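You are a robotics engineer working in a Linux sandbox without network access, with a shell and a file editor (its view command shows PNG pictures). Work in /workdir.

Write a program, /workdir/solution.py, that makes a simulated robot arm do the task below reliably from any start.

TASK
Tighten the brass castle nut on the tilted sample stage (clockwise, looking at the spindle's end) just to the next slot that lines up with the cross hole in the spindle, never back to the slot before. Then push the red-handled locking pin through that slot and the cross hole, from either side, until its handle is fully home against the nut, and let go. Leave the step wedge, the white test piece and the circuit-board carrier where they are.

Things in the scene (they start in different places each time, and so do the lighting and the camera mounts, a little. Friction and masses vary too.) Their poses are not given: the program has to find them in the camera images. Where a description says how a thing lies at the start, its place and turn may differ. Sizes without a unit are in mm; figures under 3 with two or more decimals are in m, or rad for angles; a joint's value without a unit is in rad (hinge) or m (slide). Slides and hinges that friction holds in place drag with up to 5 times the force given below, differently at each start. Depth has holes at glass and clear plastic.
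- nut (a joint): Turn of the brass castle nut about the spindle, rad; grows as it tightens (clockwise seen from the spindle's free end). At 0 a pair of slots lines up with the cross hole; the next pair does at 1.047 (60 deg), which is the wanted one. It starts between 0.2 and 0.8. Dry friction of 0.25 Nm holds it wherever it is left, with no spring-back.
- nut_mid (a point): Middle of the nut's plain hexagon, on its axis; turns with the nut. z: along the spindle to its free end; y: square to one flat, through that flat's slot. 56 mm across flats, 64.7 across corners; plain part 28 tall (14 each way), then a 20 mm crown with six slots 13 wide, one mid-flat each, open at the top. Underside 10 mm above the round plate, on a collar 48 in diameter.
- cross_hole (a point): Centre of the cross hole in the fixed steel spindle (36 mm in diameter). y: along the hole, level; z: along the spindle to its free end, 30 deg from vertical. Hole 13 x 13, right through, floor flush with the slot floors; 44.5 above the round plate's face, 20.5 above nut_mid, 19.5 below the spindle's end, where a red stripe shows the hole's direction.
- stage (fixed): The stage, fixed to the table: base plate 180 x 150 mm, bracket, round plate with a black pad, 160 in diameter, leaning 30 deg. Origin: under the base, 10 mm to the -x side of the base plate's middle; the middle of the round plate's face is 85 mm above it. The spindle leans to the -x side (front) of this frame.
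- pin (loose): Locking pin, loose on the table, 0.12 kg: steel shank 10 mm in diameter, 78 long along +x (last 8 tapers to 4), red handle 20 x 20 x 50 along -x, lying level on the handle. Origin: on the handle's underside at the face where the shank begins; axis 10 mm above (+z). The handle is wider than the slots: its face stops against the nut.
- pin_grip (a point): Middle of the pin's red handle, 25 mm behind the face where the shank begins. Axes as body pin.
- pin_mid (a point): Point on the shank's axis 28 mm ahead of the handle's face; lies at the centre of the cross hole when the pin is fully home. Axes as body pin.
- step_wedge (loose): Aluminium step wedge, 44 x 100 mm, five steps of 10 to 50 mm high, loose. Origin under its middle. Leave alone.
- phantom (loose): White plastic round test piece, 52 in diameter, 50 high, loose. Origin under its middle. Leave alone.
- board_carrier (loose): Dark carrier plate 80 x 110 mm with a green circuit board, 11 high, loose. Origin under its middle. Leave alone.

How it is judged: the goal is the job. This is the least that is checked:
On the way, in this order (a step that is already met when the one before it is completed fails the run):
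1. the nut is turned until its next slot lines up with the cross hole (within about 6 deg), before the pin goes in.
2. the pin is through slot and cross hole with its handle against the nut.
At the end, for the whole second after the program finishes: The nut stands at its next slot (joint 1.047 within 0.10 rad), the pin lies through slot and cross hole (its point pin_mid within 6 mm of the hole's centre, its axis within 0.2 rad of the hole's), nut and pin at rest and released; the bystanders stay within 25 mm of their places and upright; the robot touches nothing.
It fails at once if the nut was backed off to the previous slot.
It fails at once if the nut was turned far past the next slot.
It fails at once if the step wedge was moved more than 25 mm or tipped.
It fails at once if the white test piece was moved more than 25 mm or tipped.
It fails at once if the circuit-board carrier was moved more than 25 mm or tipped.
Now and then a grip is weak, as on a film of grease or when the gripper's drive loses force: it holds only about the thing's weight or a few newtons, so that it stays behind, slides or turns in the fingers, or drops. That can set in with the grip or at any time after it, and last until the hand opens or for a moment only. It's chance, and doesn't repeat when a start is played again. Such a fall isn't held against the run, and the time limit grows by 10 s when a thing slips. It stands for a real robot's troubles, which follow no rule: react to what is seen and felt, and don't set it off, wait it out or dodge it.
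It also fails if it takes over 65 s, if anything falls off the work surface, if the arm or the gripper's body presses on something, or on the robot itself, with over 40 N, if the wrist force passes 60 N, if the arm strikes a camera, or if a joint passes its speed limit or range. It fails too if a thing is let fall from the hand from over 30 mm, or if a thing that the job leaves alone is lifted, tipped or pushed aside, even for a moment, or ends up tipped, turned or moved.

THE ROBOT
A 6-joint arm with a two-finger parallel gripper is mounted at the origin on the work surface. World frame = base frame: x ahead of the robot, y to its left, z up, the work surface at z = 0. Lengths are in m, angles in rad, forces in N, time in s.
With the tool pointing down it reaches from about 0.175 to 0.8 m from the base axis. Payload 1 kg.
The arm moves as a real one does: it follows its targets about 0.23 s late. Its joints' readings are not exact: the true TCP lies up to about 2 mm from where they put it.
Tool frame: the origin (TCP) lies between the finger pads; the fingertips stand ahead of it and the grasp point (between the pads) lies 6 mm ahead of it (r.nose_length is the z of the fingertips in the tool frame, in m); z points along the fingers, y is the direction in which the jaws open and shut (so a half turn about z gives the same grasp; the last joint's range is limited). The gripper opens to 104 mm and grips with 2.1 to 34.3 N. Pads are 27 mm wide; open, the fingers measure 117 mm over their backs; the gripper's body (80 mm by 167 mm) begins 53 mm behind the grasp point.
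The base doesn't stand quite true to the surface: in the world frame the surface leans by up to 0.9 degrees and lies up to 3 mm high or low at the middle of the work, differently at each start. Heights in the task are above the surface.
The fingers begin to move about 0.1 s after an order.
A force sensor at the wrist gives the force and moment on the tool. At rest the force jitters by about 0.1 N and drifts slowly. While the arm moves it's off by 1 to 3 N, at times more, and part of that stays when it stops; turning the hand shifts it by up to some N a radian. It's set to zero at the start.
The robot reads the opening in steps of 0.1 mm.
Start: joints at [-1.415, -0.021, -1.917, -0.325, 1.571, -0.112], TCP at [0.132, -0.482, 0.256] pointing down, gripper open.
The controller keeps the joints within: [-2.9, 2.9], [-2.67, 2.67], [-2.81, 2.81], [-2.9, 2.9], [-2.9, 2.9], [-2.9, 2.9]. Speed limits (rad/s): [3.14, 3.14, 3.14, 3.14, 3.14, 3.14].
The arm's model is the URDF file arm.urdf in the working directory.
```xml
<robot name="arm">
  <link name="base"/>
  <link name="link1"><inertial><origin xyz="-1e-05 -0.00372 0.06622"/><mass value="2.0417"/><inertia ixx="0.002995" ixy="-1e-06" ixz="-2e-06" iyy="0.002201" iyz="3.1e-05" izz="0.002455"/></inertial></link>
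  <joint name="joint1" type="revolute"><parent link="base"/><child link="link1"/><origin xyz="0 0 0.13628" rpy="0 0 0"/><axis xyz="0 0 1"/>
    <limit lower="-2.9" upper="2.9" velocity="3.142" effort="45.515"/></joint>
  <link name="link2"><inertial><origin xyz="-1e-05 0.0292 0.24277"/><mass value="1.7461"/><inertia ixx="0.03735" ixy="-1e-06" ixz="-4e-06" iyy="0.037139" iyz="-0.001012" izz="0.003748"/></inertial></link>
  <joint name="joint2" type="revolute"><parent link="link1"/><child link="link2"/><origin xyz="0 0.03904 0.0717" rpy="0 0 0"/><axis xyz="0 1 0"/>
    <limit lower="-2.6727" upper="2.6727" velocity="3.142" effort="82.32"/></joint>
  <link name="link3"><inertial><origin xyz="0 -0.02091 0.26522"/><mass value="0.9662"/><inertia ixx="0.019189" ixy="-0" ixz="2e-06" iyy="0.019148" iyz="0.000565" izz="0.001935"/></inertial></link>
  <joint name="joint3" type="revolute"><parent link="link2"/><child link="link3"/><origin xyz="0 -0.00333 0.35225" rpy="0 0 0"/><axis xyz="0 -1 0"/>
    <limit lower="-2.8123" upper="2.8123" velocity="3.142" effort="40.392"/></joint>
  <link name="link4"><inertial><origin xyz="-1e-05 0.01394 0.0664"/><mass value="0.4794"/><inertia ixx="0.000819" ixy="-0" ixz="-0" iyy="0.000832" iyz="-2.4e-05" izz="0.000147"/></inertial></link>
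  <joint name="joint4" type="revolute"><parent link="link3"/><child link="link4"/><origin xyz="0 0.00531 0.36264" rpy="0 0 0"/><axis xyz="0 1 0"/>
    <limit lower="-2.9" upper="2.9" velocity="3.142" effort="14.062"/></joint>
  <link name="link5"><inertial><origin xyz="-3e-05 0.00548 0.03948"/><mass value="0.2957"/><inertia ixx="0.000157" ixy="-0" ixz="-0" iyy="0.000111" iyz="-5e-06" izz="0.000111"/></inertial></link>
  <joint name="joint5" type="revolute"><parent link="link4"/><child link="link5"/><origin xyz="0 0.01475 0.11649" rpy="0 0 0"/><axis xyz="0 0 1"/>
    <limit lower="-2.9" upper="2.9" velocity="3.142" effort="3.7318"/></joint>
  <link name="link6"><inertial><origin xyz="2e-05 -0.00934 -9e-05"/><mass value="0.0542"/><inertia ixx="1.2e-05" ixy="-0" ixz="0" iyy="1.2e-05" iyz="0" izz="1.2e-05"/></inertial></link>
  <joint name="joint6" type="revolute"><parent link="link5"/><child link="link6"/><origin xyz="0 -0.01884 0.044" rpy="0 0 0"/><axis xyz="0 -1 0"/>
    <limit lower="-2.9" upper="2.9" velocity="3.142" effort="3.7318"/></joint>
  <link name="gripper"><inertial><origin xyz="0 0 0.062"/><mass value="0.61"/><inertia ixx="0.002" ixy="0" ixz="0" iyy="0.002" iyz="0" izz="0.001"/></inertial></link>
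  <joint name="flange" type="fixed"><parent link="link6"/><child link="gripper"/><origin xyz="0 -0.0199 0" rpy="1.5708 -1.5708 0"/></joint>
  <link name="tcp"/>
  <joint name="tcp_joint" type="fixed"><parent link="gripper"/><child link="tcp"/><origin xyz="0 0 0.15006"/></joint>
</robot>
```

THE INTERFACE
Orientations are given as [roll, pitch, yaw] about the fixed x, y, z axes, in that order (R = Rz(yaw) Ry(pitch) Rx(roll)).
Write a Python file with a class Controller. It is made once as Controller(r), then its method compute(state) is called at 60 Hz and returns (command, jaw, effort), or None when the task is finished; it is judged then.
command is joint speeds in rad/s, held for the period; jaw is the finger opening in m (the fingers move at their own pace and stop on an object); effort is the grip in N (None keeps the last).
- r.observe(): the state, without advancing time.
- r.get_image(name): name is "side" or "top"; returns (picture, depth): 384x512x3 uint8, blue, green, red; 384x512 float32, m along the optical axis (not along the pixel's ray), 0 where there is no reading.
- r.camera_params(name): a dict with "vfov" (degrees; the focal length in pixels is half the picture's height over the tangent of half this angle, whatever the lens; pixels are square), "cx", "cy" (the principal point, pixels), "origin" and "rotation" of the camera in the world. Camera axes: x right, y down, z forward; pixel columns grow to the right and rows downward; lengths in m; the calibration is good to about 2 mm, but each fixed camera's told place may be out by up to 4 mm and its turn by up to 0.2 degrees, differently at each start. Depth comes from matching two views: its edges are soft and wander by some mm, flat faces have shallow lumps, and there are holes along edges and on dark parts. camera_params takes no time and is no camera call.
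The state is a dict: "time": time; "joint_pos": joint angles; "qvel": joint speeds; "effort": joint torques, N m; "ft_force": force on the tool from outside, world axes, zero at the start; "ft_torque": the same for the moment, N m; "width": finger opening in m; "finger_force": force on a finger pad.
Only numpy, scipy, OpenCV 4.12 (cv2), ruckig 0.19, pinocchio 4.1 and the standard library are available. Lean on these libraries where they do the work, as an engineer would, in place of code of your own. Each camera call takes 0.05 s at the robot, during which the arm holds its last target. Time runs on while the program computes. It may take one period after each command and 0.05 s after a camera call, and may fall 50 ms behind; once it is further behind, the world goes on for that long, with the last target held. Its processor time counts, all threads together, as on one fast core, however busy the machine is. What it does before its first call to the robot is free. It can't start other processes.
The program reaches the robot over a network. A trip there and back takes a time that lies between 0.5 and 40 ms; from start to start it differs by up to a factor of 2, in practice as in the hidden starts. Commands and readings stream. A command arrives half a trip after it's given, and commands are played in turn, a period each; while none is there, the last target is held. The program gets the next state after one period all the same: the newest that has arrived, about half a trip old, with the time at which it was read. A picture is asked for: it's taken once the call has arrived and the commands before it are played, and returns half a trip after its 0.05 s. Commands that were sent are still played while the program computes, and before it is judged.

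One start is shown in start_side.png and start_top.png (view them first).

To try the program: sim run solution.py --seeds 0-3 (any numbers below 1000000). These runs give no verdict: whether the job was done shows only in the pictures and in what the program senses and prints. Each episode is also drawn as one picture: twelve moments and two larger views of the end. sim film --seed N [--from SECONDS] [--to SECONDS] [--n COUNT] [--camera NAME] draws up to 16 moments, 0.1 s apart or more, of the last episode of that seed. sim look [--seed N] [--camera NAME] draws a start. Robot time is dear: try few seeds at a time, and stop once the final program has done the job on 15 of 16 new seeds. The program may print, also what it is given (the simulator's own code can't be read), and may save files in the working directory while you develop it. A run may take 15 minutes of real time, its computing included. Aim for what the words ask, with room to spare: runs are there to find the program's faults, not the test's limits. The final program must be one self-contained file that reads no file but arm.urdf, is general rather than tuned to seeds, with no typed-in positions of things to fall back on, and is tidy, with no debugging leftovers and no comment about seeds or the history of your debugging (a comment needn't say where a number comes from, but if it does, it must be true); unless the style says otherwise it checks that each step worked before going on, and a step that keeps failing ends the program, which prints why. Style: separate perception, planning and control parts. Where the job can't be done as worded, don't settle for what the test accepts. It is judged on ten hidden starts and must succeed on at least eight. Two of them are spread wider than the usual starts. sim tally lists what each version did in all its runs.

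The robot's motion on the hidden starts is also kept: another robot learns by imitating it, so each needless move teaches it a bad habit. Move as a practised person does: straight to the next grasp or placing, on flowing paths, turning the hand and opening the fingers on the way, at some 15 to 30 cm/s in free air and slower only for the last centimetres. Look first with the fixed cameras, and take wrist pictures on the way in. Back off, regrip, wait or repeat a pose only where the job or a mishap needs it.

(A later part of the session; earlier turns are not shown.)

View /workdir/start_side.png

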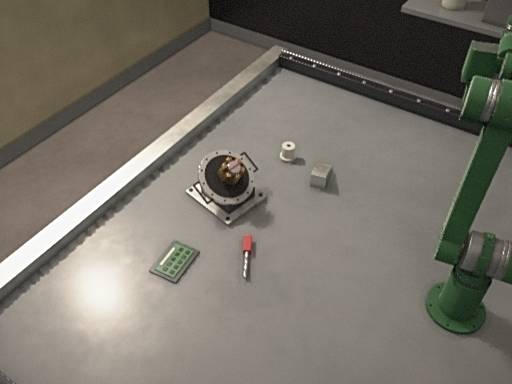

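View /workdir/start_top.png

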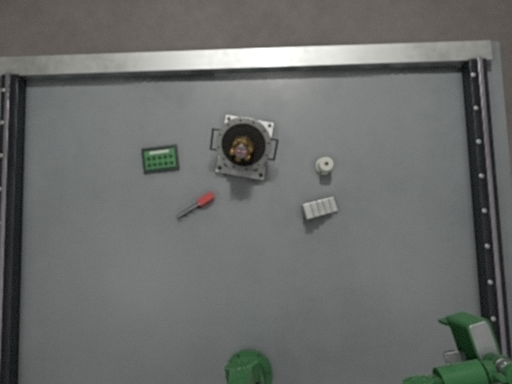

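```bash
cd /workdir; python3 - <<'E'
h=open('dev/p0_head.py').read()
h=h.replace('''class JobFailed(Exception):
    """A step cannot be done or keeps failing."""
''','''class JobFailed(Exception):
    """A step cannot be done or keeps failing."""


class Mishap(Exception):
    """A step did not work and may be tried again."""
''').replace("from dataclasses import dataclass","from collections import deque\nfrom dataclasses import dataclass, replace").replace("from scipy.spatial","from scipy.signal import lfilter\nfrom scipy.spatial")
h=h.replace("SPINDLE_RADIUS = 0.018\n","SPINDLE_RADIUS = 0.018\nBASE_PLATE = np.array([[-0.080, -0.075, 0.0], [0.100, 0.075, 0.014]])\nCARRY_HANDLES = np.array([[-0.034, -0.097, -0.012], [0.034, 0.097, -0.002]])\n").replace("NUT_TOP =","NUT_RADIUS = 0.0324\nNUT_TOP =")
h+='''def grid(*axes):
    return np.stack(np.meshgrid(*axes, indexing="ij"), axis=-1).reshape(-1, len(axes))


'''
open('dev/p0_head.py','w').write(h)
p=open('dev/p1_perc.py').read()
a=p.index("def find_table");b=p.index("def rough_stage")
p=p[:a]+'''def table_plane(view):
    """The table as this camera's depth has it: z = (x, y, 1) @ plane."""
    points, _ = view.cloud(step=3)
    points = points[in_work_area(points) & (np.abs(points[:, 2]) < 0.03)]
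    terms = np.c_[points[:, :2], np.ones(len(points))]
    near = np.ones(len(points), bool)
    for band in (0.012, 0.008, 0.008, 0.008):
        plane = np.linalg.lstsq(terms[near], points[near, 2], rcond=None)[0]
        near = np.abs(terms @ plane - points[:, 2]) < band
    return plane


def find_table(views):
    """The table's lean as a rotation."""
    along_x, along_y, _ = np.mean([table_plane(view) for view in views], axis=0)
    return pinocchio.exp3(np.array([along_y, -along_x, 0.0]))


'''+p[b:]
p=p.replace("np.array(list(itertools.product(np.linspace(-2, 2, 17), repeat=2)))","grid(*[np.linspace(-2, 2, 17)] * 2)")
p=p.replace('''    axis: np.ndarray

''','''    axis: np.ndarray

    def frame(self, up):
        """Columns: along the shank, level to its left, upwards."""
        left = unit(np.cross(up, self.axis))
        return np.c_[self.axis, left, np.cross(self.axis, left)]

    def distance(self, points):
        """Distance of points from the pin's centre line."""
        along = np.clip((points - self.centre) @ self.axis, -HANDLE_LENGTH / 2, TIP_AHEAD)
        return np.linalg.norm(points - self.centre - along[:, None] * self.axis, axis=1)

''',1)
p=p.replace('''    def cloud(self''','''    def hidden(self, points):
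        """Which points have something well in front of them, as a 2-D array of flags."""
        pixels = self.camera.project(points).astype(np.float32)
        depth = cv2.remap(self.depth, pixels, None, cv2.INTER_NEAREST)
        expected = (points - self.camera.origin) @ self.camera.rotation[:, 2]
        return ((depth > 0) & (depth < expected - 0.045)) | (self.sample(self.green, points) > 0.12)

    def cloud(self''').replace("        self.red = (","        self.green = (green - np.maximum(red, blue)) / (green + 10)\n        self.red = (")
a=p.index("def nut_phasor")
p=p[:a]+'''def find_nut_angle(views, stage):
    """The nut's clockwise turn past a slot that lines up, from 0 to one pitch; None if hidden.

    It is the phase of the sixth harmonic of the brass round the tops of the teeth.
    """
    angles = np.linspace(0, 2 * np.pi, 120, endpoint=False)
    spokes = np.c_[np.cos(angles), np.sin(angles)] @ stage.plate[:, :2].T
    radii = TOOTH_CIRCLE + np.array([-0.002, 0, 0.002])
    points = stage.on_spindle(NUT_TOP) + spokes * radii[:, None, None]
    rings = [np.sqrt(np.maximum(view.sample(view.brass, points).mean(axis=0), 1))
             for view in views if not view.hidden(points).any()]
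    if not rings:
        return None
    return np.angle(sum(ring / ring.mean() for ring in rings) @ np.exp(-6j * angles)) / 6 % SLOT_PITCH


'''
open('dev/p1_perc.py','w').write(p)
E
cat > dev/p2_pin.py <<'E'
def outline(camera, pin, up, pixels):
    """How far each pixel lies inside the outline of the pin's handle, in pixels."""
    corners = grid(*[(-0.5, 0.5)] * 3) * [HANDLE_LENGTH, HANDLE_WIDTH, HANDLE_WIDTH]
    flat = camera.project(pin.centre + corners @ pin.frame(up).T)
    hull = flat[cv2.convexHull(flat.astype(np.float32), returnPoints=False).ravel()]
    edges = np.roll(hull, -1, axis=0) - hull
    inward = edges[:, ::-1] * [-1, 1] / np.linalg.norm(edges, axis=1)[:, None]
    return (pixels @ inward.T - (hull * inward).sum(axis=1)).min(axis=1)


class RedPatch:
    """The pixels round the handle in one view, with the share of red in each."""

    def __init__(self, view, point):
        camera = self.camera = view.camera
        pixels = camera.project(point).round().astype(int) + grid(*[np.arange(-18, 19)] * 2)
        self.pixels = np.clip(pixels, 0, [511, 383])
        red = view.red[self.pixels[:, 1], self.pixels[:, 0]]
        is_red = red > RED_LEVEL
        self.area = is_red.sum()
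        self.share = np.clip(red / (np.percentile(red[is_red], 60) if self.area else 1), 0, 1)
        beyond = meet_plane(camera.origin, camera.rays(self.pixels), point, camera.rotation[:, 2])
        self.open = is_red | ~view.hidden(beyond[None])[0]

    def errors(self, pin, up):
        cover = 0.5 + 0.5 * np.tanh(0.8 * outline(self.camera, pin, up, self.pixels))
        return (cover - self.share) * self.open

    def shows_whole(self, pin, up):
        """Whether the handle is in open sight and red where this pose puts it."""
        inside = outline(self.camera, pin, up, self.pixels)
        return self.open[inside > -1].mean() > 0.93 and self.share[inside > 0.5].mean() > 0.7


def red_blob(view):
    """World point of the largest red patch over the work area, or None."""
    _, labels, stats, middles = cv2.connectedComponentsWithStats((view.red > RED_LEVEL).astype(np.uint8))
    for label in 1 + np.argsort(-stats[1:, cv2.CC_STAT_AREA]):
        if stats[label, cv2.CC_STAT_AREA] < 40:
            break
        depths = view.depth[(labels == label) & (view.depth > 0)]
        if len(depths):
            point = view.camera.origin + view.camera.rays(middles[label]) * np.median(depths)
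            if in_work_area(point[None])[0] and -0.03 < point[2] < 0.2:
                return point
    return None


def shank_score(view, pin):
    """How clearly the view has the same thin rod all along the place of the shank."""
    across = unit(np.cross(pin.axis, pin.centre - view.camera.origin))
    along = np.linspace(HANDLE_LENGTH / 2 + 0.008, TIP_AHEAD - 0.008, 15)
    offsets = np.linspace(-0.009, 0.009, 9)
    points = pin.centre + pin.axis * along[:, None, None] + across * offsets[:, None]
    if view.hidden(points).mean() > 0.3:
        return 0.0
    level = np.log(np.maximum(view.sample(view.grey, points), 0) + 10)
    thirds = level.reshape(3, -1, len(offsets)).mean(axis=1)
    ridges = thirds - np.linspace(thirds[:, 0], thirds[:, -1], len(offsets), axis=1)
    return max((ridges * np.roll(ridges, 1, axis=0)).mean(axis=1).min(), 0) ** 0.25


def find_pin(views, stage):
    """The pose of the pin, or None if the cameras have no good sight of it."""
    rough = next((point for point in map(red_blob, views) if point is not None), None)
    if rough is None:
        return None
    on_table = stage.height(rough) < 0.035
    rough = rough - stage.up * HANDLE_WIDTH / 2
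    patches = [patch for patch in (RedPatch(view, rough) for view in views) if patch.area >= 15]
    height, height_give, slope_give = ((HANDLE_WIDTH / 2, 0.001, 0.01) if on_table
                                       else (stage.height(rough), 0.01, 0.3))

    def pose(x):
        return Pin(x[:3], stage.table @ turn(EZ, x[3]) @ turn(EY, x[4]) @ EX)

    def residuals(x):
        pin = pose(x)
        expected = [(stage.height(pin.centre) - height) / height_give, x[4] / slope_give]
        return np.concatenate([patch.errors(pin, stage.up) for patch in patches] + [expected])

    start = min((np.r_[rough, yaw, 0] for yaw in np.arange(0, np.pi, 0.3)),
                key=lambda x: np.sum(residuals(x) ** 2))
    fit = least_squares(residuals, start, method="lm", xtol=1e-4, ftol=1e-4, max_nfev=120).x
    pin = pose(fit)
    if not any(patch.shows_whole(pin, stage.up) for patch in patches):
        return None
    axes = [turn(stage.up, angle) @ pin.axis for angle in np.radians([-4, -2, 0, 2, 4])]
    ahead, behind = (max(sum(shank_score(view, Pin(pin.centre, way * axis)) for view in views)
                         for axis in axes) for way in (1, -1))
    if stage.height(pin.centre) > 0.1 and np.linalg.norm(pin.centre - stage.on_spindle(HOLE_HEIGHT)) < 0.12:
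        ahead, behind = (stage.centre - pin.centre) @ pin.axis, 0
    elif max(ahead, behind) < 0.2:
        return None
    return pin if ahead > behind else Pin(pin.centre, -pin.axis)


def stage_points(stage):
    """Points over the stage's surface."""
    def discs(radius, heights, step):
        return np.array([[r * np.cos(a), r * np.sin(a), h] for h in heights
                         for r in np.arange(radius, 0, -2 * step)
                         for a in np.arange(0, 2 * np.pi, step / r)])

    def rim(low, high, step):
        flat = grid(*[np.linspace(a, b, int((b - a) / step) + 2) for a, b in zip(low[:2], high[:2])])
        flat = flat[(np.isclose(flat, low[:2]) | np.isclose(flat, high[:2])).any(axis=1)]
        return np.vstack([np.c_[flat, np.full(len(flat), z)] for z in (low[2], high[2])])

    tilted = np.vstack([discs(PLATE_RADIUS, (-0.012, 0.003), 0.008), rim(*CARRY_HANDLES, 0.008),
                        discs(NUT_RADIUS, np.linspace(0.010, NUT_TOP, 6), 0.007),
                        discs(SPINDLE_RADIUS, [SPINDLE_HEIGHT], 0.007)])
    level = rim(*BASE_PLATE, 0.008) - EZ * PLATE_HEIGHT
    return stage.centre + np.vstack([tilted @ stage.plate.T, level @ stage.base.T])


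def bystander_points(top, stage, pin):
    """Points on whatever else stands on the table, from the top camera's depth."""
    plane = table_plane(top)
    points, pixels = top.cloud()
    heights, valid = np.zeros((2,) + top.depth.shape, np.float32)
    heights[pixels], valid[pixels] = points[:, 2] - points[:, :2] @ plane[:2] - plane[2], 1
    smooth = cv2.blur(heights, (3, 3)) / np.maximum(cv2.blur(valid, (3, 3)), 0.1)
    solid = cv2.morphologyEx((smooth > 0.008).astype(np.uint8), cv2.MORPH_OPEN, np.ones((5, 5)))
    keep = (solid[pixels] > 0) & (smooth[pixels] < 0.07) & (pixels[0] % 2 == 0) & (pixels[1] % 2 == 0)
    points, heights = points[keep], smooth[pixels][keep]
    points[:, 2] += heights - stage.height(points)
    local = (points - stage.centre) @ stage.base
    on_stage = ((local > BASE_PLATE[0] - 0.014) & (local < BASE_PLATE[1] + 0.014))[:, :2].all(axis=1)
    on_stage |= (np.abs(local[:, :2]) < CARRY_HANDLES[1, :2] + 0.012).all(axis=1)
    on_pin = (pin.distance(points) < 0.026) & (heights < 0.028)
    return points[in_work_area(points) & ~on_stage & ~on_pin]


E
sed -i 's/^# ------.* perception$/&\n\nRED_LEVEL = 0.3\n/' dev/p1_perc.py
python3 - <<'E'
p=open('/workdir/dev/p3_plan.py').read()
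p=p.replace('''CRUISE = 0.28
''','''CRUISE = 0.28
TRAVEL_HEIGHT = 0.185
JOINT_RANGE = np.array([2.9, 2.67, 2.81, 2.9, 2.9, 2.9])
LAG_PERIODS, LAG_SMOOTHING = 4, 0.16

# The hand as boxes (low and high corner) round the grasp point.
FINGER_REACH, PAD_HALF_WIDTH, FINGER_THICKNESS = 0.011, 0.0135, 0.008
HAND_BOXES = np.array([[[-0.040, -0.0835, -0.135], [0.040, 0.0835, -0.053]],
                       [[0.030, -0.020, -0.125], [0.075, 0.020, -0.062]],
                       [[-0.035, -0.035, -0.225], [0.035, 0.035, -0.135]]])
WRIST_RADIUS = 0.038

NUT_GRIP_HEIGHT = 0.027
NUT_OPENING = 0.082
PIN_OPENING = 0.040
TIP_CLEARANCE = 0.0045
STAND_OFF = TIP_AHEAD + NUT_FLATS / 2 + 0.015
''')
p=p.replace('''def hand_pose(point, back, forward, near_yaw=0.0):
    """Pose with the wrist towards `back` and the hand's x axis towards `forward`."""
''','''def bearing(point):
    return np.arctan2(point[1], point[0])


def hand_pose(point, back, forward):
    """Pose with the wrist towards `back` and the hand's x axis towards `forward`."""
''').replace("near_yaw + wrap(np.arctan2(level[1], level[0]) - near_yaw)","bearing(point) + wrap(bearing(level) - bearing(point))").replace("def pose(self, joints, near_yaw=0.0)","def pose(self, joints)").replace("forward, near_yaw)","forward)")
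p=p.replace('''        return joints

''','''        return joints

    def reach(self, pose):
        """Elbow-up joint angles for a pose, or None if it is out of reach or range."""
        seed = np.array([bearing(pose), 0.3, -1.6, -0.33, np.pi / 2, bearing(pose) - pose[5]])
        joints = self.joints(pose, seed, steps=8)
        reached = np.linalg.norm(self.pose(joints) - pose) < 1e-3
        return joints if reached and (np.abs(joints) < JOINT_RANGE - 0.1).all() else None

    def wrist_points(self, joints):
        """Centres of spheres that cover the wrist links and the forearm's end."""
        pinocchio.forwardKinematics(self.model, self.data, joints)
        elbow, fourth, fifth, sixth = (self.data.oMi[i] for i in (3, 4, 5, 6))
        return np.vstack([np.linspace(sixth.act(np.array([0, 0.019, 0])), fourth.act(EY * 0.015), 5),
                          fourth.act(EY * -0.040),
                          np.linspace(fourth.act(EY * -0.030), elbow.translation, 8)[:4]])

''',1)
p+='''@dataclass
class Grip:
    """Where the hand holds the pin: ahead of and above the handle's middle, how far the wrist
    leans back from the tip, and whether the hand's x axis points to the tip (1) or away (-1)."""
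    ahead: float
    above: float
    lean: float
    way: int

    def hand_frame(self):
        """The hand's x axis and the direction of its wrist, in the pin's frame."""
        forward, _, back = turn(EY, -self.lean).T
        return forward * self.way, back

    def pose(self, pin, up):
        frame, (forward, back) = pin.frame(up), self.hand_frame()
        return hand_pose(pin.centre + frame @ [self.ahead, 0, self.above], frame @ back, frame @ forward)

    def pin(self, pose):
        """Where the held pin is when the hand has this pose."""
        forward, _, ahead = hand_rotation(pose).T
        axis = forward * self.way * np.cos(self.lean) + ahead * np.sin(self.lean)
        top = forward * self.way * np.sin(self.lean) - ahead * np.cos(self.lean)
        return Pin(pose[:3] - axis * self.ahead - top * self.above, axis)

    def as_taken(self, pose, pin, up):
        """The grip that a hand at this measured pose really gets on the pin."""
        frame = pin.frame(up)
        ahead, _, above = (pose[:3] - pin.centre) @ frame
        fingers = hand_rotation(pose)[:, 2] @ frame
        return replace(self, ahead=ahead, above=above, lean=np.arctan2(fingers[0], -fingers[2]))


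def table_grip(ahead, lean, way):
    """A grip with the pads round the given place on the pin and the fingertips just off the table."""
    drop = FINGER_REACH * np.cos(lean) + PAD_HALF_WIDTH * abs(np.sin(lean))
    return Grip(ahead - 0.008 * np.sin(lean), drop + TIP_CLEARANCE - HANDLE_WIDTH / 2, lean, way)


def pin_in_line(stage, side, distance):
    """The pin on the cross hole's line, its handle's middle this far out on the given side."""
    outward = stage.plate[:, 1] * side
    return Pin(stage.on_spindle(HOLE_HEIGHT) + outward * distance, -outward)


def nut_grip(stage, angle):
    """Pose with the jaws on the pair of flats that faces most nearly up and down the slope."""
    spindle = stage.plate[:, 2]
    forward = turn(spindle, SLOT_PITCH / 2 - angle) @ turn(spindle, SLOT_PITCH / 2) @ -stage.plate[:, 1]
    return hand_pose(stage.on_spindle(NUT_GRIP_HEIGHT), spindle, turn(spindle, -SLOT_PITCH) @ turn(spindle, SLOT_PITCH) @ forward)


def move_time(start, goal):
    """Rough cost of a move, in seconds."""
    travel, turning = np.linalg.norm((goal - start)[:3]) / CRUISE, np.linalg.norm((goal - start)[3:]) / 1.7
    return max(travel, turning) + 0.3 * min(travel, turning)


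def box_distance(points, boxes):
    """Least distance from the points to the boxes; negative inside."""
    outside = np.maximum(boxes[:, None, 0] - points, points - boxes[:, None, 1])
    deepest = np.maximum(np.maximum(outside[..., 0], outside[..., 1]), outside[..., 2]).min(initial=1.0)
    if deepest < 0:
        return deepest
    np.maximum(outside, 0, out=outside)
    return np.sqrt(np.einsum("bpk,bpk->bp", outside, outside).min(initial=1.0))


class Planner:
    """Chooses grips and routes that keep clear of the stage and the bystanders."""

    def __init__(self, kinematics, stage, bystanders):
        self.kinematics, self.stage = kinematics, stage
        self.obstacles = np.vstack([stage_points(stage), bystanders])

    def hand_room(self, pose, opening):
        half = opening / 2 + FINGER_THICKNESS
        fingers = [[-PAD_HALF_WIDTH, -half, -0.053], [PAD_HALF_WIDTH, half, FINGER_REACH]]
        offsets = self.obstacles - pose[:3]
        near = (offsets[:, 2] > -0.09) & (np.einsum("pk,pk->p", offsets, offsets) < 0.2 ** 2)
        return box_distance(offsets[near] @ hand_rotation(pose), np.vstack([HAND_BOXES, [fingers]]))

    def pin_room(self, pin):
        near = self.obstacles[np.abs(self.obstacles[:, 2] - pin.centre[2]) < 0.08]
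        half, radius = HANDLE_WIDTH / 2, 0.005
        boxes = np.array([[[-HANDLE_LENGTH / 2, -half, -half], [HANDLE_LENGTH / 2, half, half]],
                          [[0, -radius, -radius], [TIP_AHEAD, radius, radius]]])
        return box_distance((near - pin.centre) @ pin.frame(self.stage.up), boxes)

    def grip_room(self, pose, needed):
        """Room round hand and wrist at a grip on the pin and on the way down to it.
        Stops looking once it is less than needed."""
        room = 1.0
        for lift in (0.0, 0.025, 0.05, 0.08):
            room = min(room, self.hand_room(moved(pose, EZ * lift), PIN_OPENING))
            if room < needed:
                return room
        joints = self.kinematics.reach(pose)
        if joints is None:
            return -1.0
        wrist = self.kinematics.wrist_points(joints)
        nearest = np.linalg.norm(self.obstacles - wrist[:, None], axis=2).min()
        return min(room, min(nearest, self.stage.height(wrist).min()) - WRIST_RADIUS)

    def insertion_grip(self, start, pin, needed=0.006):
        """The quickest grip on the handle that serves to insert the pin, and the side to
        insert it from; None if there is no room for one."""
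        options = []
        for lean, way, side in itertools.product(np.radians([0, 12, -12, 24]), (1, -1), (1, -1)):
            grip = table_grip(0.0, lean, way)
            pick, ready = (grip.pose(place, self.stage.up)
                           for place in (pin, pin_in_line(self.stage, side, STAND_OFF)))
            options.append((move_time(start, pick) + move_time(pick, ready) + 10 * abs(lean), grip, side, pick, ready))
        rooms = {}
        for _, grip, side, pick, ready in sorted(options, key=lambda option: option[0]):
            key = grip.lean, grip.way
            if key not in rooms:
                rooms[key] = self.grip_room(pick, needed)
            home = grip.pose(pin_in_line(self.stage, side, HOME_DISTANCE), self.stage.up)
            if (rooms[key] >= needed and self.kinematics.reach(ready) is not None
                    and self.hand_room(home, PIN_OPENING) > 0.003):
                return grip, side
        return None

    def clearing_move(self, start, pin):
        """For a pin that lies too close to something: a grip anywhere along it, and a shift
        over the table to a place where its handle can be gripped. None if there is none."""
        up = self.stage.up
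        grips = [table_grip(ahead, lean, way) for ahead, lean, way in itertools.product(
            (0.0, -0.015, 0.045, 0.065, 0.085), np.radians([0, 20, -20, 35, -35]), (1, -1))]
        grips.sort(key=lambda grip: 4 * abs(grip.lean) + 15 * abs(grip.ahead)
                   + 0.5 * move_time(start, grip.pose(pin, up)))
        away = unit(np.cross(up, np.cross(pin.centre - self.stage.centre, up)))
        shifts = [turn(up, angle) @ away * length for length in (0.035, 0.055, 0.08, 0.11)
                  for angle in np.radians([0, 30, -30, 60, -60, 90, -90])]
        room_now = min(self.pin_room(pin) - 0.001, 0.008)

        def serves(shift):
            places = [Pin(pin.centre + shift * share, pin.axis) for share in np.linspace(1, 0.15, 6)]
            return (all(self.pin_room(place) > room_now for place in places)
                    and self.grip_room(table_grip(0.0, 0.0, -1 if pin.axis @ pin.centre < 0 else 1)
                                       .pose(places[0], up), 0.012) >= 0.012)

        shifts = list(itertools.islice(filter(serves, shifts), 4))
        for needed in (0.008, 0.002):
            for grip in grips:
                pose = grip.pose(pin, up)
                if self.grip_room(pose, needed) < needed:
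                    continue
                for shift in shifts:
                    if all(self.hand_room(moved(pose, shift * share), PIN_OPENING) >= needed
                           for share in (0.25, 0.5, 0.75, 1.0)):
                        return grip, shift
        return None

    def route(self, start, goal, opening, grip=None, leave=EZ, arrive=EZ):
        """Path out along `leave`, across and in against `arrive`, with the corners cut as
        widely as hand and held pin have room for."""
        def raised(pose, direction, height):
            return moved(pose, direction * max(height - self.stage.height(pose[:3]), 0) / direction[2])

        def is_clear(poses):
            return all(self.hand_room(pose, opening) > hand and
                       (grip is None or self.pin_room(grip.pin(pose)) > pin) for pose in poses)

        hand = min(0.012, *(self.hand_room(pose, opening) - 0.003 for pose in (start, goal)))
        pin = grip and min(0.012, *(self.pin_room(grip.pin(pose)) - 0.003 for pose in (start, goal)))
        near = np.linalg.norm((goal - start)[:2]) < 0.1 and np.linalg.norm((goal - start)[3:]) < 0.6
        heights = ([0.06] if near else []) + [TRAVEL_HEIGHT, TRAVEL_HEIGHT + 0.02]
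        for height, cut in itertools.product(heights, (0.09, 0.05, 0.02)):
            over_start, over_goal = raised(start, leave, height), raised(goal, arrive, height)
            out, down = (np.linalg.norm((a - b)[:3]) for a, b in ((over_start, start), (over_goal, goal)))
            path = lay_path(start, [Leg(over_start),
                                    Leg(over_goal, CRUISE, min(cut, 0.7 * out), cut),
                                    Leg(goal, 0.22, cut, min(cut, 0.6 * down))])
            lagged = start + lfilter([LAG_SMOOTHING ** 2], np.poly([1 - LAG_SMOOTHING] * 2), path - start, axis=0)
            if is_clear(lagged[::4]):
                break
        return path


'''
a=p.index("    forward = turn(spindle, SLOT_PITCH / 2 - angle)");b=p.index("def move_time")
p=p[:a]+'''    forward = turn(spindle, SLOT_PITCH / 2 - angle) @ -stage.plate[:, 1]
    return hand_pose(stage.on_spindle(NUT_GRIP_HEIGHT), spindle, forward)


'''+p[b:]
open('/workdir/dev/p3_plan.py','w').write(p)
E
cat > dev/p4_ctrl.py <<'E'
# --------------------------------------------------------------------- control

START_JOINTS = np.array([-1.415, -0.021, -1.917, -0.325, 1.571, -0.112])
JOINT_SPEED = 2.5
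FULL_GRIP = 34.0
COLLISION_FORCE = 20.0


class Arm:
    """Drives the hand to `target`. Its moves are generators that yield once a period."""

    def __init__(self, kinematics, state):
        self.kinematics = kinematics
        # The servos start out aiming at the nominal pose; the readings differ by the gears' play.
        nominal = np.abs(state["joint_pos"] - START_JOINTS).max() < 0.015
        self.joints = START_JOINTS if nominal else np.array(state["joint_pos"])
        self.target = kinematics.pose(self.joints)
        self.sent = deque([self.target] * LAG_PERIODS, LAG_PERIODS)
        self.lagging = self.expected = self.target
        self.jaw, self.effort = state["width"], FULL_GRIP
        self.forces, self.widths, self.poses = deque(maxlen=8), deque(maxlen=4), deque(maxlen=10)
        self.force_zero = np.zeros(3)
        self.sense(state)

    def sense(self, state):
        self.pose = self.kinematics.pose(np.array(state["joint_pos"]))
        self.width, self.squeeze = state["width"], state["finger_force"]
        self.forces.append(state["ft_force"])
        self.widths.append(self.width)
        self.poses.append(self.pose)
        self.force = np.mean(list(self.forces)[-2:], axis=0) - self.force_zero

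    def command(self):
        wanted = np.clip(self.kinematics.joints(self.target, self.joints), 0.03 - JOINT_RANGE, JOINT_RANGE - 0.03)
        speeds = (wanted - self.joints) / DT
        speeds /= max(1.0, np.abs(speeds).max() / JOINT_SPEED)
        self.joints = self.joints + speeds * DT
        self.lagging = self.lagging + LAG_SMOOTHING * (self.sent[0] - self.lagging)
        self.expected = self.expected + LAG_SMOOTHING * (self.lagging - self.expected)
        self.sent.append(self.target)
        return speeds, self.jaw, self.effort

    @property
    def speed(self):
        return np.linalg.norm((self.poses[-1] - self.poses[0])[:3]) / (DT * max(len(self.poses) - 1, 1))

    def tare(self):
        self.force_zero = np.mean(self.forces, axis=0)
        self.force = np.zeros(3)

    def give(self, mobility=0.0003, dead_band=1.5):
        """The shift in one period with which the hand yields to the force on it."""
        size = np.linalg.norm(self.force)
        return self.force * (max(size - dead_band, 0) / max(size, 1e-6) * mobility * DT)

    def follow(self, path, watch=None, within=0.004):
        """Play a path until the hand is near its end. `watch` is given the share played."""
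        self.tare()
        for step in range(len(path) + 45):
            self.target = path[min(step, len(path) - 1)]
            yield
            if np.linalg.norm(self.force) > COLLISION_FORCE:
                yield from self.recoil()
                raise Mishap("the hand bumped into something")
            if watch and watch(step / len(path)):
                yield from self.brake(path[min(step, len(path) - 1):])
                return False
            if step >= len(path) - 1 and np.linalg.norm((self.pose - self.target)[:3]) < within:
                break
        return True

    def move(self, goal, speed=CRUISE, **options):
        return (yield from self.follow(lay_path(self.target, [Leg(goal, speed)]), **options))

    def brake(self, path):
        """Come to rest along the rest of a path."""
        for step in np.cumsum(np.linspace(1, 0, 15)):
            self.target = np.array([np.interp(step, np.arange(len(path)), column) for column in path.T])
            yield

    def recoil(self):
        """Take the target back to where the hand was just before a contact, and a little more."""
        start, goal = self.target, moved(self.poses[0], unit(self.force) * 0.005)
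        for share in np.r_[np.linspace(0.2, 1, 5), np.ones(20)]:
            self.target = start + (goal - start) * share
            yield

    def close(self):
        """Close the fingers, gently at first, letting the hand centre itself on the thing."""
        self.tare()
        self.jaw, self.effort = 0.0, 15.0
        for _ in range(120):
            yield
            self.target = moved(self.target, self.give())
            stopped = np.ptp(self.widths) < 0.0003 and (self.squeeze > 1 or self.width < 0.003)
            if stopped and np.linalg.norm(self.force) < 12:
                break
        self.effort = FULL_GRIP
        for _ in range(18):
            yield
            self.target = moved(self.target, self.give())
            if self.squeeze > 0.8 * FULL_GRIP:
                break

    def open(self, opening):
        """Open the fingers and wait until they are free of the thing."""
        free = min(self.width + 0.004, opening - 0.002)
        self.jaw, self.effort = opening, FULL_GRIP
        for _ in range(60):
            yield
            if self.width > free:
                return
        raise JobFailed("the fingers do not open")


class Job:
    """The steps of the job; each checks its result and raises Mishap if it did not work."""

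    def __init__(self, robot, arm):
        self.robot, self.arm = robot, arm
        self.cameras = {name: Camera(robot.camera_params(name)) for name in ("top", "side")}
        self.stage = self.pin = self.bystanders = self.planner = self.nut_angle = None
        self.centring = []
        self.shift = np.zeros(3)

    def run(self):
        yield from self.keep_trying("finding the parts", self.survey, 3)
        yield from self.keep_trying("turning the nut", self.tighten_nut, 5)
        yield from self.keep_trying("fitting the pin", self.lock_nut, 6)

    def keep_trying(self, name, step, tries):
        for _ in range(tries):
            try:
                return (yield from step())
            except Mishap as mishap:
                reason = mishap
                print(f"{name}: {reason}")
        raise JobFailed(f"{name} failed {tries} times, last because {reason}")

    def look(self):
        return [View(camera, *self.robot.get_image(name)) for name, camera in self.cameras.items()]

    def survey(self):
        yield
        views = self.look()
        self.stage = find_stage(views)
        self.nut_angle, self.pin = find_nut_angle(views, self.stage), find_pin(views, self.stage)
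        if self.nut_angle is None or self.pin is None:
            raise Mishap("the nut or the pin is not to be seen")
        self.bystanders = bystander_points(views[0], self.stage, self.pin)
        self.planner = Planner(self.arm.kinematics, self.stage, self.bystanders)

    def way_out(self):
        """The direction in which the hand leaves its place: along the spindle if it is at the nut."""
        at_nut = np.linalg.norm(self.arm.target[:3] - self.stage.on_spindle(NUT_GRIP_HEIGHT)) < 0.04
        return self.stage.plate[:, 2] if at_nut else EZ

    # The nut

    def tighten_nut(self):
        arm, spindle = self.arm, self.stage.plate[:, 2]
        pose = nut_grip(self.stage, self.nut_angle)
        if arm.kinematics.reach(pose) is None:
            raise JobFailed("the nut is out of reach")
        arm.jaw = NUT_OPENING
        if np.linalg.norm((arm.target - pose)[:3]) < 0.012:
            yield from arm.move(pose, within=0.002)
        else:
            yield from arm.follow(self.planner.route(arm.target, pose, NUT_OPENING, None, self.way_out(), spindle),
                                  within=0.006)
        yield from arm.close()
        try:
            if not NUT_FLATS - 0.002 < arm.width < NUT_FLATS + 0.006:
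                raise Mishap("the fingers did not close on the nut's flats")
            yield from self.turn_nut()
        except Mishap:
            yield from arm.open(NUT_OPENING)
            raise
        yield from arm.open(NUT_OPENING)
        self.correct_frame()

    def turn_nut(self):
        """Turn the gripped nut to the slot. The hand's own turn gives the nut's, less the slack
        that shows in the opening when the nut pries the fingers apart."""
        arm = self.arm
        lined_up = nut_grip(self.stage, SLOT_PITCH)[5]
        start = arm.target
        yaws = lay_path(start, [Leg(moved(start, yaw=lined_up - start[5]), turn_speed=0.8)])[:, 5]
        lead = 0.0
        for step in range(len(yaws) + 120):
            slack = max(arm.width - NUT_FLATS - 0.0001, 0) / (2 * PAD_HALF_WIDTH)
            self.nut_angle = SLOT_PITCH - (arm.pose[5] + slack - lined_up)
            if slack > 0.17 and step > 20:
                yield from self.stop_turning()
                raise Mishap("the nut pried the fingers apart")
            if slack < 0.02:
                self.centring.append((arm.pose[:3], hand_rotation(arm.pose)[:, 1]))
            if step >= len(yaws) and abs(self.nut_angle - SLOT_PITCH) < 0.008:
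                return
            # Lead by as much as the nut trails the hand's targets under the load.
            lead += 0.1 * (np.clip(arm.pose[5] + slack - arm.expected[5], -0.1, 0.25) - lead)
            arm.target = moved(arm.target, arm.give())
            arm.target[5] = yaws[min(step, len(yaws) - 1)] - lead
            yield
        if abs(self.nut_angle - SLOT_PITCH) > 0.025:
            raise Mishap("the nut did not get to the slot")

    def stop_turning(self):
        """Ease the hand back to the nut's angle."""
        arm = self.arm
        start, yaw = arm.target, nut_grip(self.stage, self.nut_angle)[5]
        arm.jaw = NUT_OPENING
        for share in np.linspace(0, 1, 18):
            arm.target = moved(start, yaw=(yaw - start[5]) * share)
            yield

    def correct_frame(self):
        """Shift all that the cameras saw by what the jaws felt of the nut's true place."""
        if not self.centring:
            return
        points, jaws = map(np.array, zip(*self.centring))
        self.centring = []
        misses = np.einsum("nk,nk->n", points - self.stage.centre, jaws)
        weight = 1 / (0.0005 * np.sqrt(len(misses)))
        trust = 1 / np.array([0.0027, 0.0027, 0.0018])
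        shift = np.linalg.lstsq(np.vstack([jaws * weight, np.diag(trust)]),
                                np.r_[misses * weight, -self.shift * trust], rcond=None)[0]
        self.shift = self.shift + shift
        self.stage.centre = self.stage.centre + shift
        self.planner.obstacles = self.planner.obstacles + shift
        for camera in self.cameras.values():
            camera.origin = camera.origin + shift
        if self.pin:
            self.pin = Pin(self.pin.centre + shift, self.pin.axis)

    # The pin

    def lock_nut(self):
        if self.pin is None:
            yield from self.seek_pin()
        side = self.side_entered(self.pin)
        if side:
            grip = table_grip(0.0, 0.0, 1 if hand_rotation(self.arm.target)[:, 0] @ self.pin.axis > 0 else -1)
            out = abs((self.pin.centre - self.stage.centre) @ self.stage.plate[:, 1])
            grip, _ = yield from self.take_pin(grip, pin_in_line(self.stage, side, out))
        else:
            grip, side = yield from self.choose_grip()
            grip, place = yield from self.take_pin(grip, self.pin)
            yield from self.carry_pin(grip, side, place)
        yield from self.insert_pin(grip, side)
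        yield from self.release_pin(side)

    def side_entered(self, pin):
        """The side from which the pin sits in the cross hole, or 0."""
        across, out, over = (pin.centre - self.stage.on_spindle(HOLE_HEIGHT)) @ self.stage.plate
        return int(np.sign(out)) if np.hypot(across, over) < 0.018 and abs(out) < TIP_AHEAD + 0.01 else 0

    def seek_pin(self):
        """Find the pin again, swinging the arm out of the cameras' way if need be."""
        arm = self.arm
        arm.jaw = PIN_OPENING
        for swing in (0.0, 0.4, 0.4):
            if swing:
                goal = arm.target.copy()
                goal[:3] = turn(EZ, -swing) @ goal[:3]
                goal[:2] *= min(1.0, 0.5 / np.linalg.norm(goal[:2]))
                goal[2:] = TRAVEL_HEIGHT + 0.02, 0.0, 0.0, goal[5] - swing
                yield from arm.follow(self.planner.route(arm.target, goal, PIN_OPENING), within=0.02)
            self.pin = find_pin(self.look(), self.stage)
            if self.pin:
                return
        raise JobFailed("the pin is not to be seen")

    def choose_grip(self):
        """A grip and a side for inserting; first draws a hemmed-in pin into the open."""
        arm, planner = self.arm, self.planner
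        choice = planner.insertion_grip(arm.target, self.pin)
        if choice:
            return choice
        clearing = planner.clearing_move(arm.target, self.pin)
        if clearing is None:
            choice = planner.insertion_grip(arm.target, self.pin, needed=-0.003)
        else:
            grip, shift = clearing
            _, place = yield from self.take_pin(grip, self.pin)
            yield from arm.move(moved(arm.target, shift), 0.15)
            yield from arm.open(PIN_OPENING)
            yield from self.seek_pin()
            choice = planner.insertion_grip(arm.target, self.pin, needed=0.002)
        if choice is None:
            raise Mishap("there is no room to grip the pin's handle")
        return choice

    def take_pin(self, grip, pin):
        """Go to the pin and close on it. Returns the grip as it turned out, and the pin's place."""
        arm, up = self.arm, self.stage.up

        def narrow_fingers(share):
            if share > 0.45:
                arm.jaw = PIN_OPENING

        self.pin = None
        path = self.planner.route(arm.target, grip.pose(pin, up), max(arm.jaw, PIN_OPENING), None, self.way_out())
        yield from arm.follow(path, narrow_fingers, within=0.003)
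        expected = HANDLE_WIDTH if grip.ahead < HANDLE_LENGTH / 2 else HANDLE_WIDTH / 2
        for _ in range(3):
            yield from arm.close()
            taken, fits = grip.as_taken(arm.pose, pin, up), abs(arm.width - expected) < 0.003
            if fits and arm.squeeze > 0.7 * FULL_GRIP:
                return taken, pin
            yield from arm.open(PIN_OPENING)
            if not fits:
                raise Mishap("the fingers missed the pin")
        raise Mishap("the grip on the pin stays weak")

    def pin_lost(self, _=None):
        return abs(self.arm.width - HANDLE_WIDTH) > 0.003

    def carry_pin(self, grip, side, place):
        arm = self.arm
        ready = grip.pose(pin_in_line(self.stage, side, STAND_OFF), self.stage.up)
        if not (yield from arm.follow(self.planner.route(arm.target, ready, HANDLE_WIDTH, grip), self.pin_lost)):
            raise Mishap("the pin slipped out of the fingers")
        self.look()

    def insert_pin(self, grip, side):
        """Push the pin in, yielding sideways, until it stops. Returns how far it is from home."""
        arm = self.arm
        home = grip.pose(pin_in_line(self.stage, side, HOME_DISTANCE), self.stage.up)
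        inward = -side * self.stage.plate[:, 1]
        entry = SHANK_LENGTH
        arm.tare()
        speed, stalled = 0.0, 0
        for _ in range(600):
            to_go, push = (home - arm.target)[:3] @ inward, -arm.force @ inward
            left = (home - arm.pose)[:3] @ inward
            limit = 10.0 if left < 0.005 else 18.0
            wanted = np.interp(to_go, [0.002, 0.012, entry - 0.026, entry - 0.018, entry + 0.002, entry + 0.008],
                               [0.012, 0.06, 0.06, 0.025, 0.025, 0.05])
            wanted *= np.clip(1 - max(push - 1.5, 0) / limit, -1, 1)
            speed += np.clip(wanted - speed, -0.02, 0.005)
            sideways = arm.give(0.0006, 1.0)
            arm.target = moved(arm.target, inward * (speed * DT - sideways @ inward) + sideways)
            stalled = stalled + 1 if push > 0.6 * limit and arm.speed < 0.004 else 0
            if stalled > (5 if left < 0.005 else 30) or left < -0.013 or self.pin_lost():
                break
            yield
        return left

    def release_pin(self, side):
        arm = self.arm
        yield from arm.open(PIN_OPENING)
        yield from arm.move(moved(arm.target, self.stage.plate[:, 1] * side * 0.11 + EZ * 0.06), within=0.01)
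        self.pin = find_pin(self.look(), self.stage)
        print(self.pin and ((self.pin.centre - self.stage.on_spindle(HOLE_HEIGHT)) @ self.stage.plate*1e3).round(1))


class Controller:
    def __init__(self, r):
        self.arm = Arm(Kinematics(), r.observe())
        self.job = Job(r, self.arm)
        self.steps = self.job.run()

    def compute(self, state):
        self.arm.sense(state)
        try:
            next(self.steps)
        except StopIteration:
            return None
        except JobFailed as reason:
            print(f"Stopped: {reason}")
            return None
        return self.arm.command()
E
cat > dev/rec.py <<'E'

import pickle, os, time as _t
class _R:
    def __init__(s,r,c): s.r=r;s.c=c
    def __getattr__(s,n): return getattr(s.r,n)
    def get_image(s,n):
        f=s.r.get_image(n);c=s.c
        c.im.append((n,c.tag(),c.arm.pose,f,dict(c.job.cameras[n].__dict__),c.job.stage and dict(c.job.stage.__dict__),c.t,{k:dict(v.__dict__) for k,v in c.loc().items() if type(v).__name__=='Grip'}));return f
_C=Controller
class Controller(_C):
    def __init__(s,r):
        s.im=[];s.log=[];s.t=0;s.params={n:r.camera_params(n) for n in('top','side')};super().__init__(_R(r,s));s.last=''
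    def frames(s):
        import sys
        f=sys._getframe();o=[]
        while f and f.f_code.co_name!='compute':o.append(f);f=f.f_back
        return o
    def loc(s):
        d={}
        for f in s.frames()[::-1]: d.update(f.f_locals)
        return d
    def tag(s):
        g=s.steps;n=[]
        if g.gi_running: return '/'.join(f.f_code.co_name for f in s.frames()[::-1][2:-3])
        while g is not None: n.append(g.gi_code.co_name);g=g.gi_yieldfrom
        return '/'.join(n[2:])
    def compute(s,st):
        s.t=st['time']
        if 'HOOK' in globals(): HOOK(s,st)
        t0=_t.process_time()
        try: out=super().compute(st)
        except Exception:
            import traceback;print(traceback.format_exc());out=None
        a=s.arm;tag=s.tag()
        s.log.append(dict(tag=tag,st=st,target=a.target,pose=a.pose,exp=a.expected,force=a.force,jaw=a.jaw,nut=s.job.nut_angle,cpu=_t.process_time()-t0))
        if out is None or (st['time']>64 and not hasattr(s,'d')):
            s.d=1
            pickle.dump(dict(log=s.log,im=s.im,params=s.params,stage=s.job.stage and s.job.stage.__dict__,shift=s.job.shift),open('/workdir/data/r%d.pkl'%(_t.time()*1e3),'wb'))
        return out
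E
cat > dev/build.sh <<'E'
cd /workdir; cat dev/p0_head.py dev/p1_perc.py dev/p2_pin.py dev/p3_plan.py dev/p4_ctrl.py > solution.py; cat solution.py dev/rec.py $1 > dev/run.py
E
cat > dev/go.sh <<'E'
cd /workdir; bash dev/build.sh $HOOK; mkdir -p dev/logs
for s in "$@"; do sim run dev/run.py --seeds $s-$s | grep -v '^1 run' | sed 's/(forces smoothed.*limit)//'; mv data/r*.pkl dev/logs/$s$SUF.pkl; done
E
bash dev/build.sh; cat > dev/t4.py <<'E'
import pickle,time,sys
sys.path.insert(0,'.');from solution import *
np.set_printoptions(precision=3,suppress=True,linewidth=200)
K=Kinematics();start=K.pose(START_JOINTS);ims=[]
for s in range(8):
    D=pickle.load(open(f'dev/s{s}.pkl','rb'));T=[time.process_time()];tk=lambda:T.append(time.process_time())
    V=[View(Camera(D[n+'_p']),*D[n][0]) for n in('top','side')]
    st=find_stage(V);tk();p=find_pin(V,st);a=find_nut_angle(V,st);tk();B=bystander_points(V[0],st,p);P=Planner(K,st,B);tk()
    g=nut_grip(st,a);r1=P.route(start,g,NUT_OPENING,None,EZ,st.plate[:,2]);tk();g=nut_grip(st,SLOT_PITCH)
    c=P.insertion_grip(g,p);tk();print(s,p,a,len(P.obstacles),c,K.reach(g))
    if c:
        r2=P.route(g,c[0].pose(p,st.up),NUT_OPENING,None,st.plate[:,2]);tk();r3=P.route(r2[-1],c[0].pose(pin_in_line(st,c[1],STAND_OFF),st.up),.02,c[0]);tk()
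        print(len(r1),len(r2),len(r3),np.diff(T))
    im=cv2.resize(D['top'][0][0],None,fx=2,fy=2)
    for u,v in V[0].camera.project(P.obstacles)*2+.5: im[int(v),int(u)]=(0,255,255)
    ims.append(im[200:600,200:800])
cv2.imwrite('pics/a.png',np.vstack([np.hstack(ims[:3]),np.hstack(ims[3:6]),np.hstack(ims[5:])]))
E
OMP_NUM_THREADS=1 python3 dev/t4.py
```

View /workdir/pics/a.png

```text
0 Pin(centre=array([ 0.56 , -0.219,  0.008]), axis=array([-0.937, -0.348, -0.003])) 0.26857995099117654 1355 None [-0.135  0.412 -2.319 -1.676  1.501  2.236]
1 Pin(centre=array([ 0.426, -0.185,  0.011]), axis=array([ 0.927,  0.374, -0.012])) 0.49454780301078416 1329 (Grip(ahead=np.float64(0.0), above=np.float64(0.0055), lean=np.float64(0.0), way=-1), -1) [-0.063  0.461 -2.193 -1.57   1.734  1.805]
189 129 124 [0.063 0.038 0.017 0.003 0.004 0.004 0.007]
2 Pin(centre=array([0.402, 0.308, 0.015]), axis=array([0.912, 0.409, 0.01 ])) 0.5100824288876777 1298 (Grip(ahead=np.float64(0.0), above=np.float64(0.0055), lean=np.float64(0.0), way=1), 1) [-0.347  0.314 -2.52  -1.786  1.634  2.01 ]
154 176 151 [0.062 0.025 0.017 0.003 0.004 0.004 0.007]
3 Pin(centre=array([ 0.371, -0.298,  0.01 ]), axis=array([0.811, 0.585, 0.014])) 0.7776843260899144 1278 (Grip(ahead=np.float64(0.0), above=np.float64(0.0055), lean=np.float64(0.0), way=-1), -1) [-0.301  0.488 -2.16  -1.589  1.748  1.792]
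170 133 117 [0.064 0.029 0.018 0.003 0.004 0.004 0.006]
4 Pin(centre=array([0.558, 0.203, 0.007]), axis=array([ 0.519,  0.855, -0.007])) 0.6033680192776865 1321 None [ 0.016  0.535 -2.079 -1.54   1.437  2.326]
5 Pin(centre=array([ 0.483, -0.183,  0.007]), axis=array([ 1.   ,  0.017, -0.   ])) 0.3616332022533218 1329 (Grip(ahead=np.float64(0.0), above=np.float64(0.0055), lean=np.float64(0.0), way=-1), -1) [-0.23   0.589 -1.978 -1.515  1.633  2.015]
180 113 123 [0.06  0.029 0.017 0.003 0.005 0.004 0.008]
6 Pin(centre=array([0.458, 0.245, 0.01 ]), axis=array([-0.339,  0.941,  0.004])) 0.26784536459041214 1267 (Grip(ahead=np.float64(0.0), above=np.float64(0.0055), lean=np.float64(0.0), way=-1), -1) [ 0.058  0.449 -2.246 -1.636  1.505  2.212]
193 115 141 [0.064 0.026 0.018 0.004 0.005 0.004 0.009]
7 Pin(centre=array([ 0.499, -0.233,  0.009]), axis=array([ 0.819, -0.574, -0.001])) 0.3083113329335117 1300 (Grip(ahead=np.float64(0.0), above=np.float64(0.0055), lean=np.float64(0.0), way=1), -1) [ 0.139  0.542 -2.046 -1.531  1.431  2.362]
206 153 144 [0.067 0.031 0.018 0.004 0.004 0.004 0.008]
```

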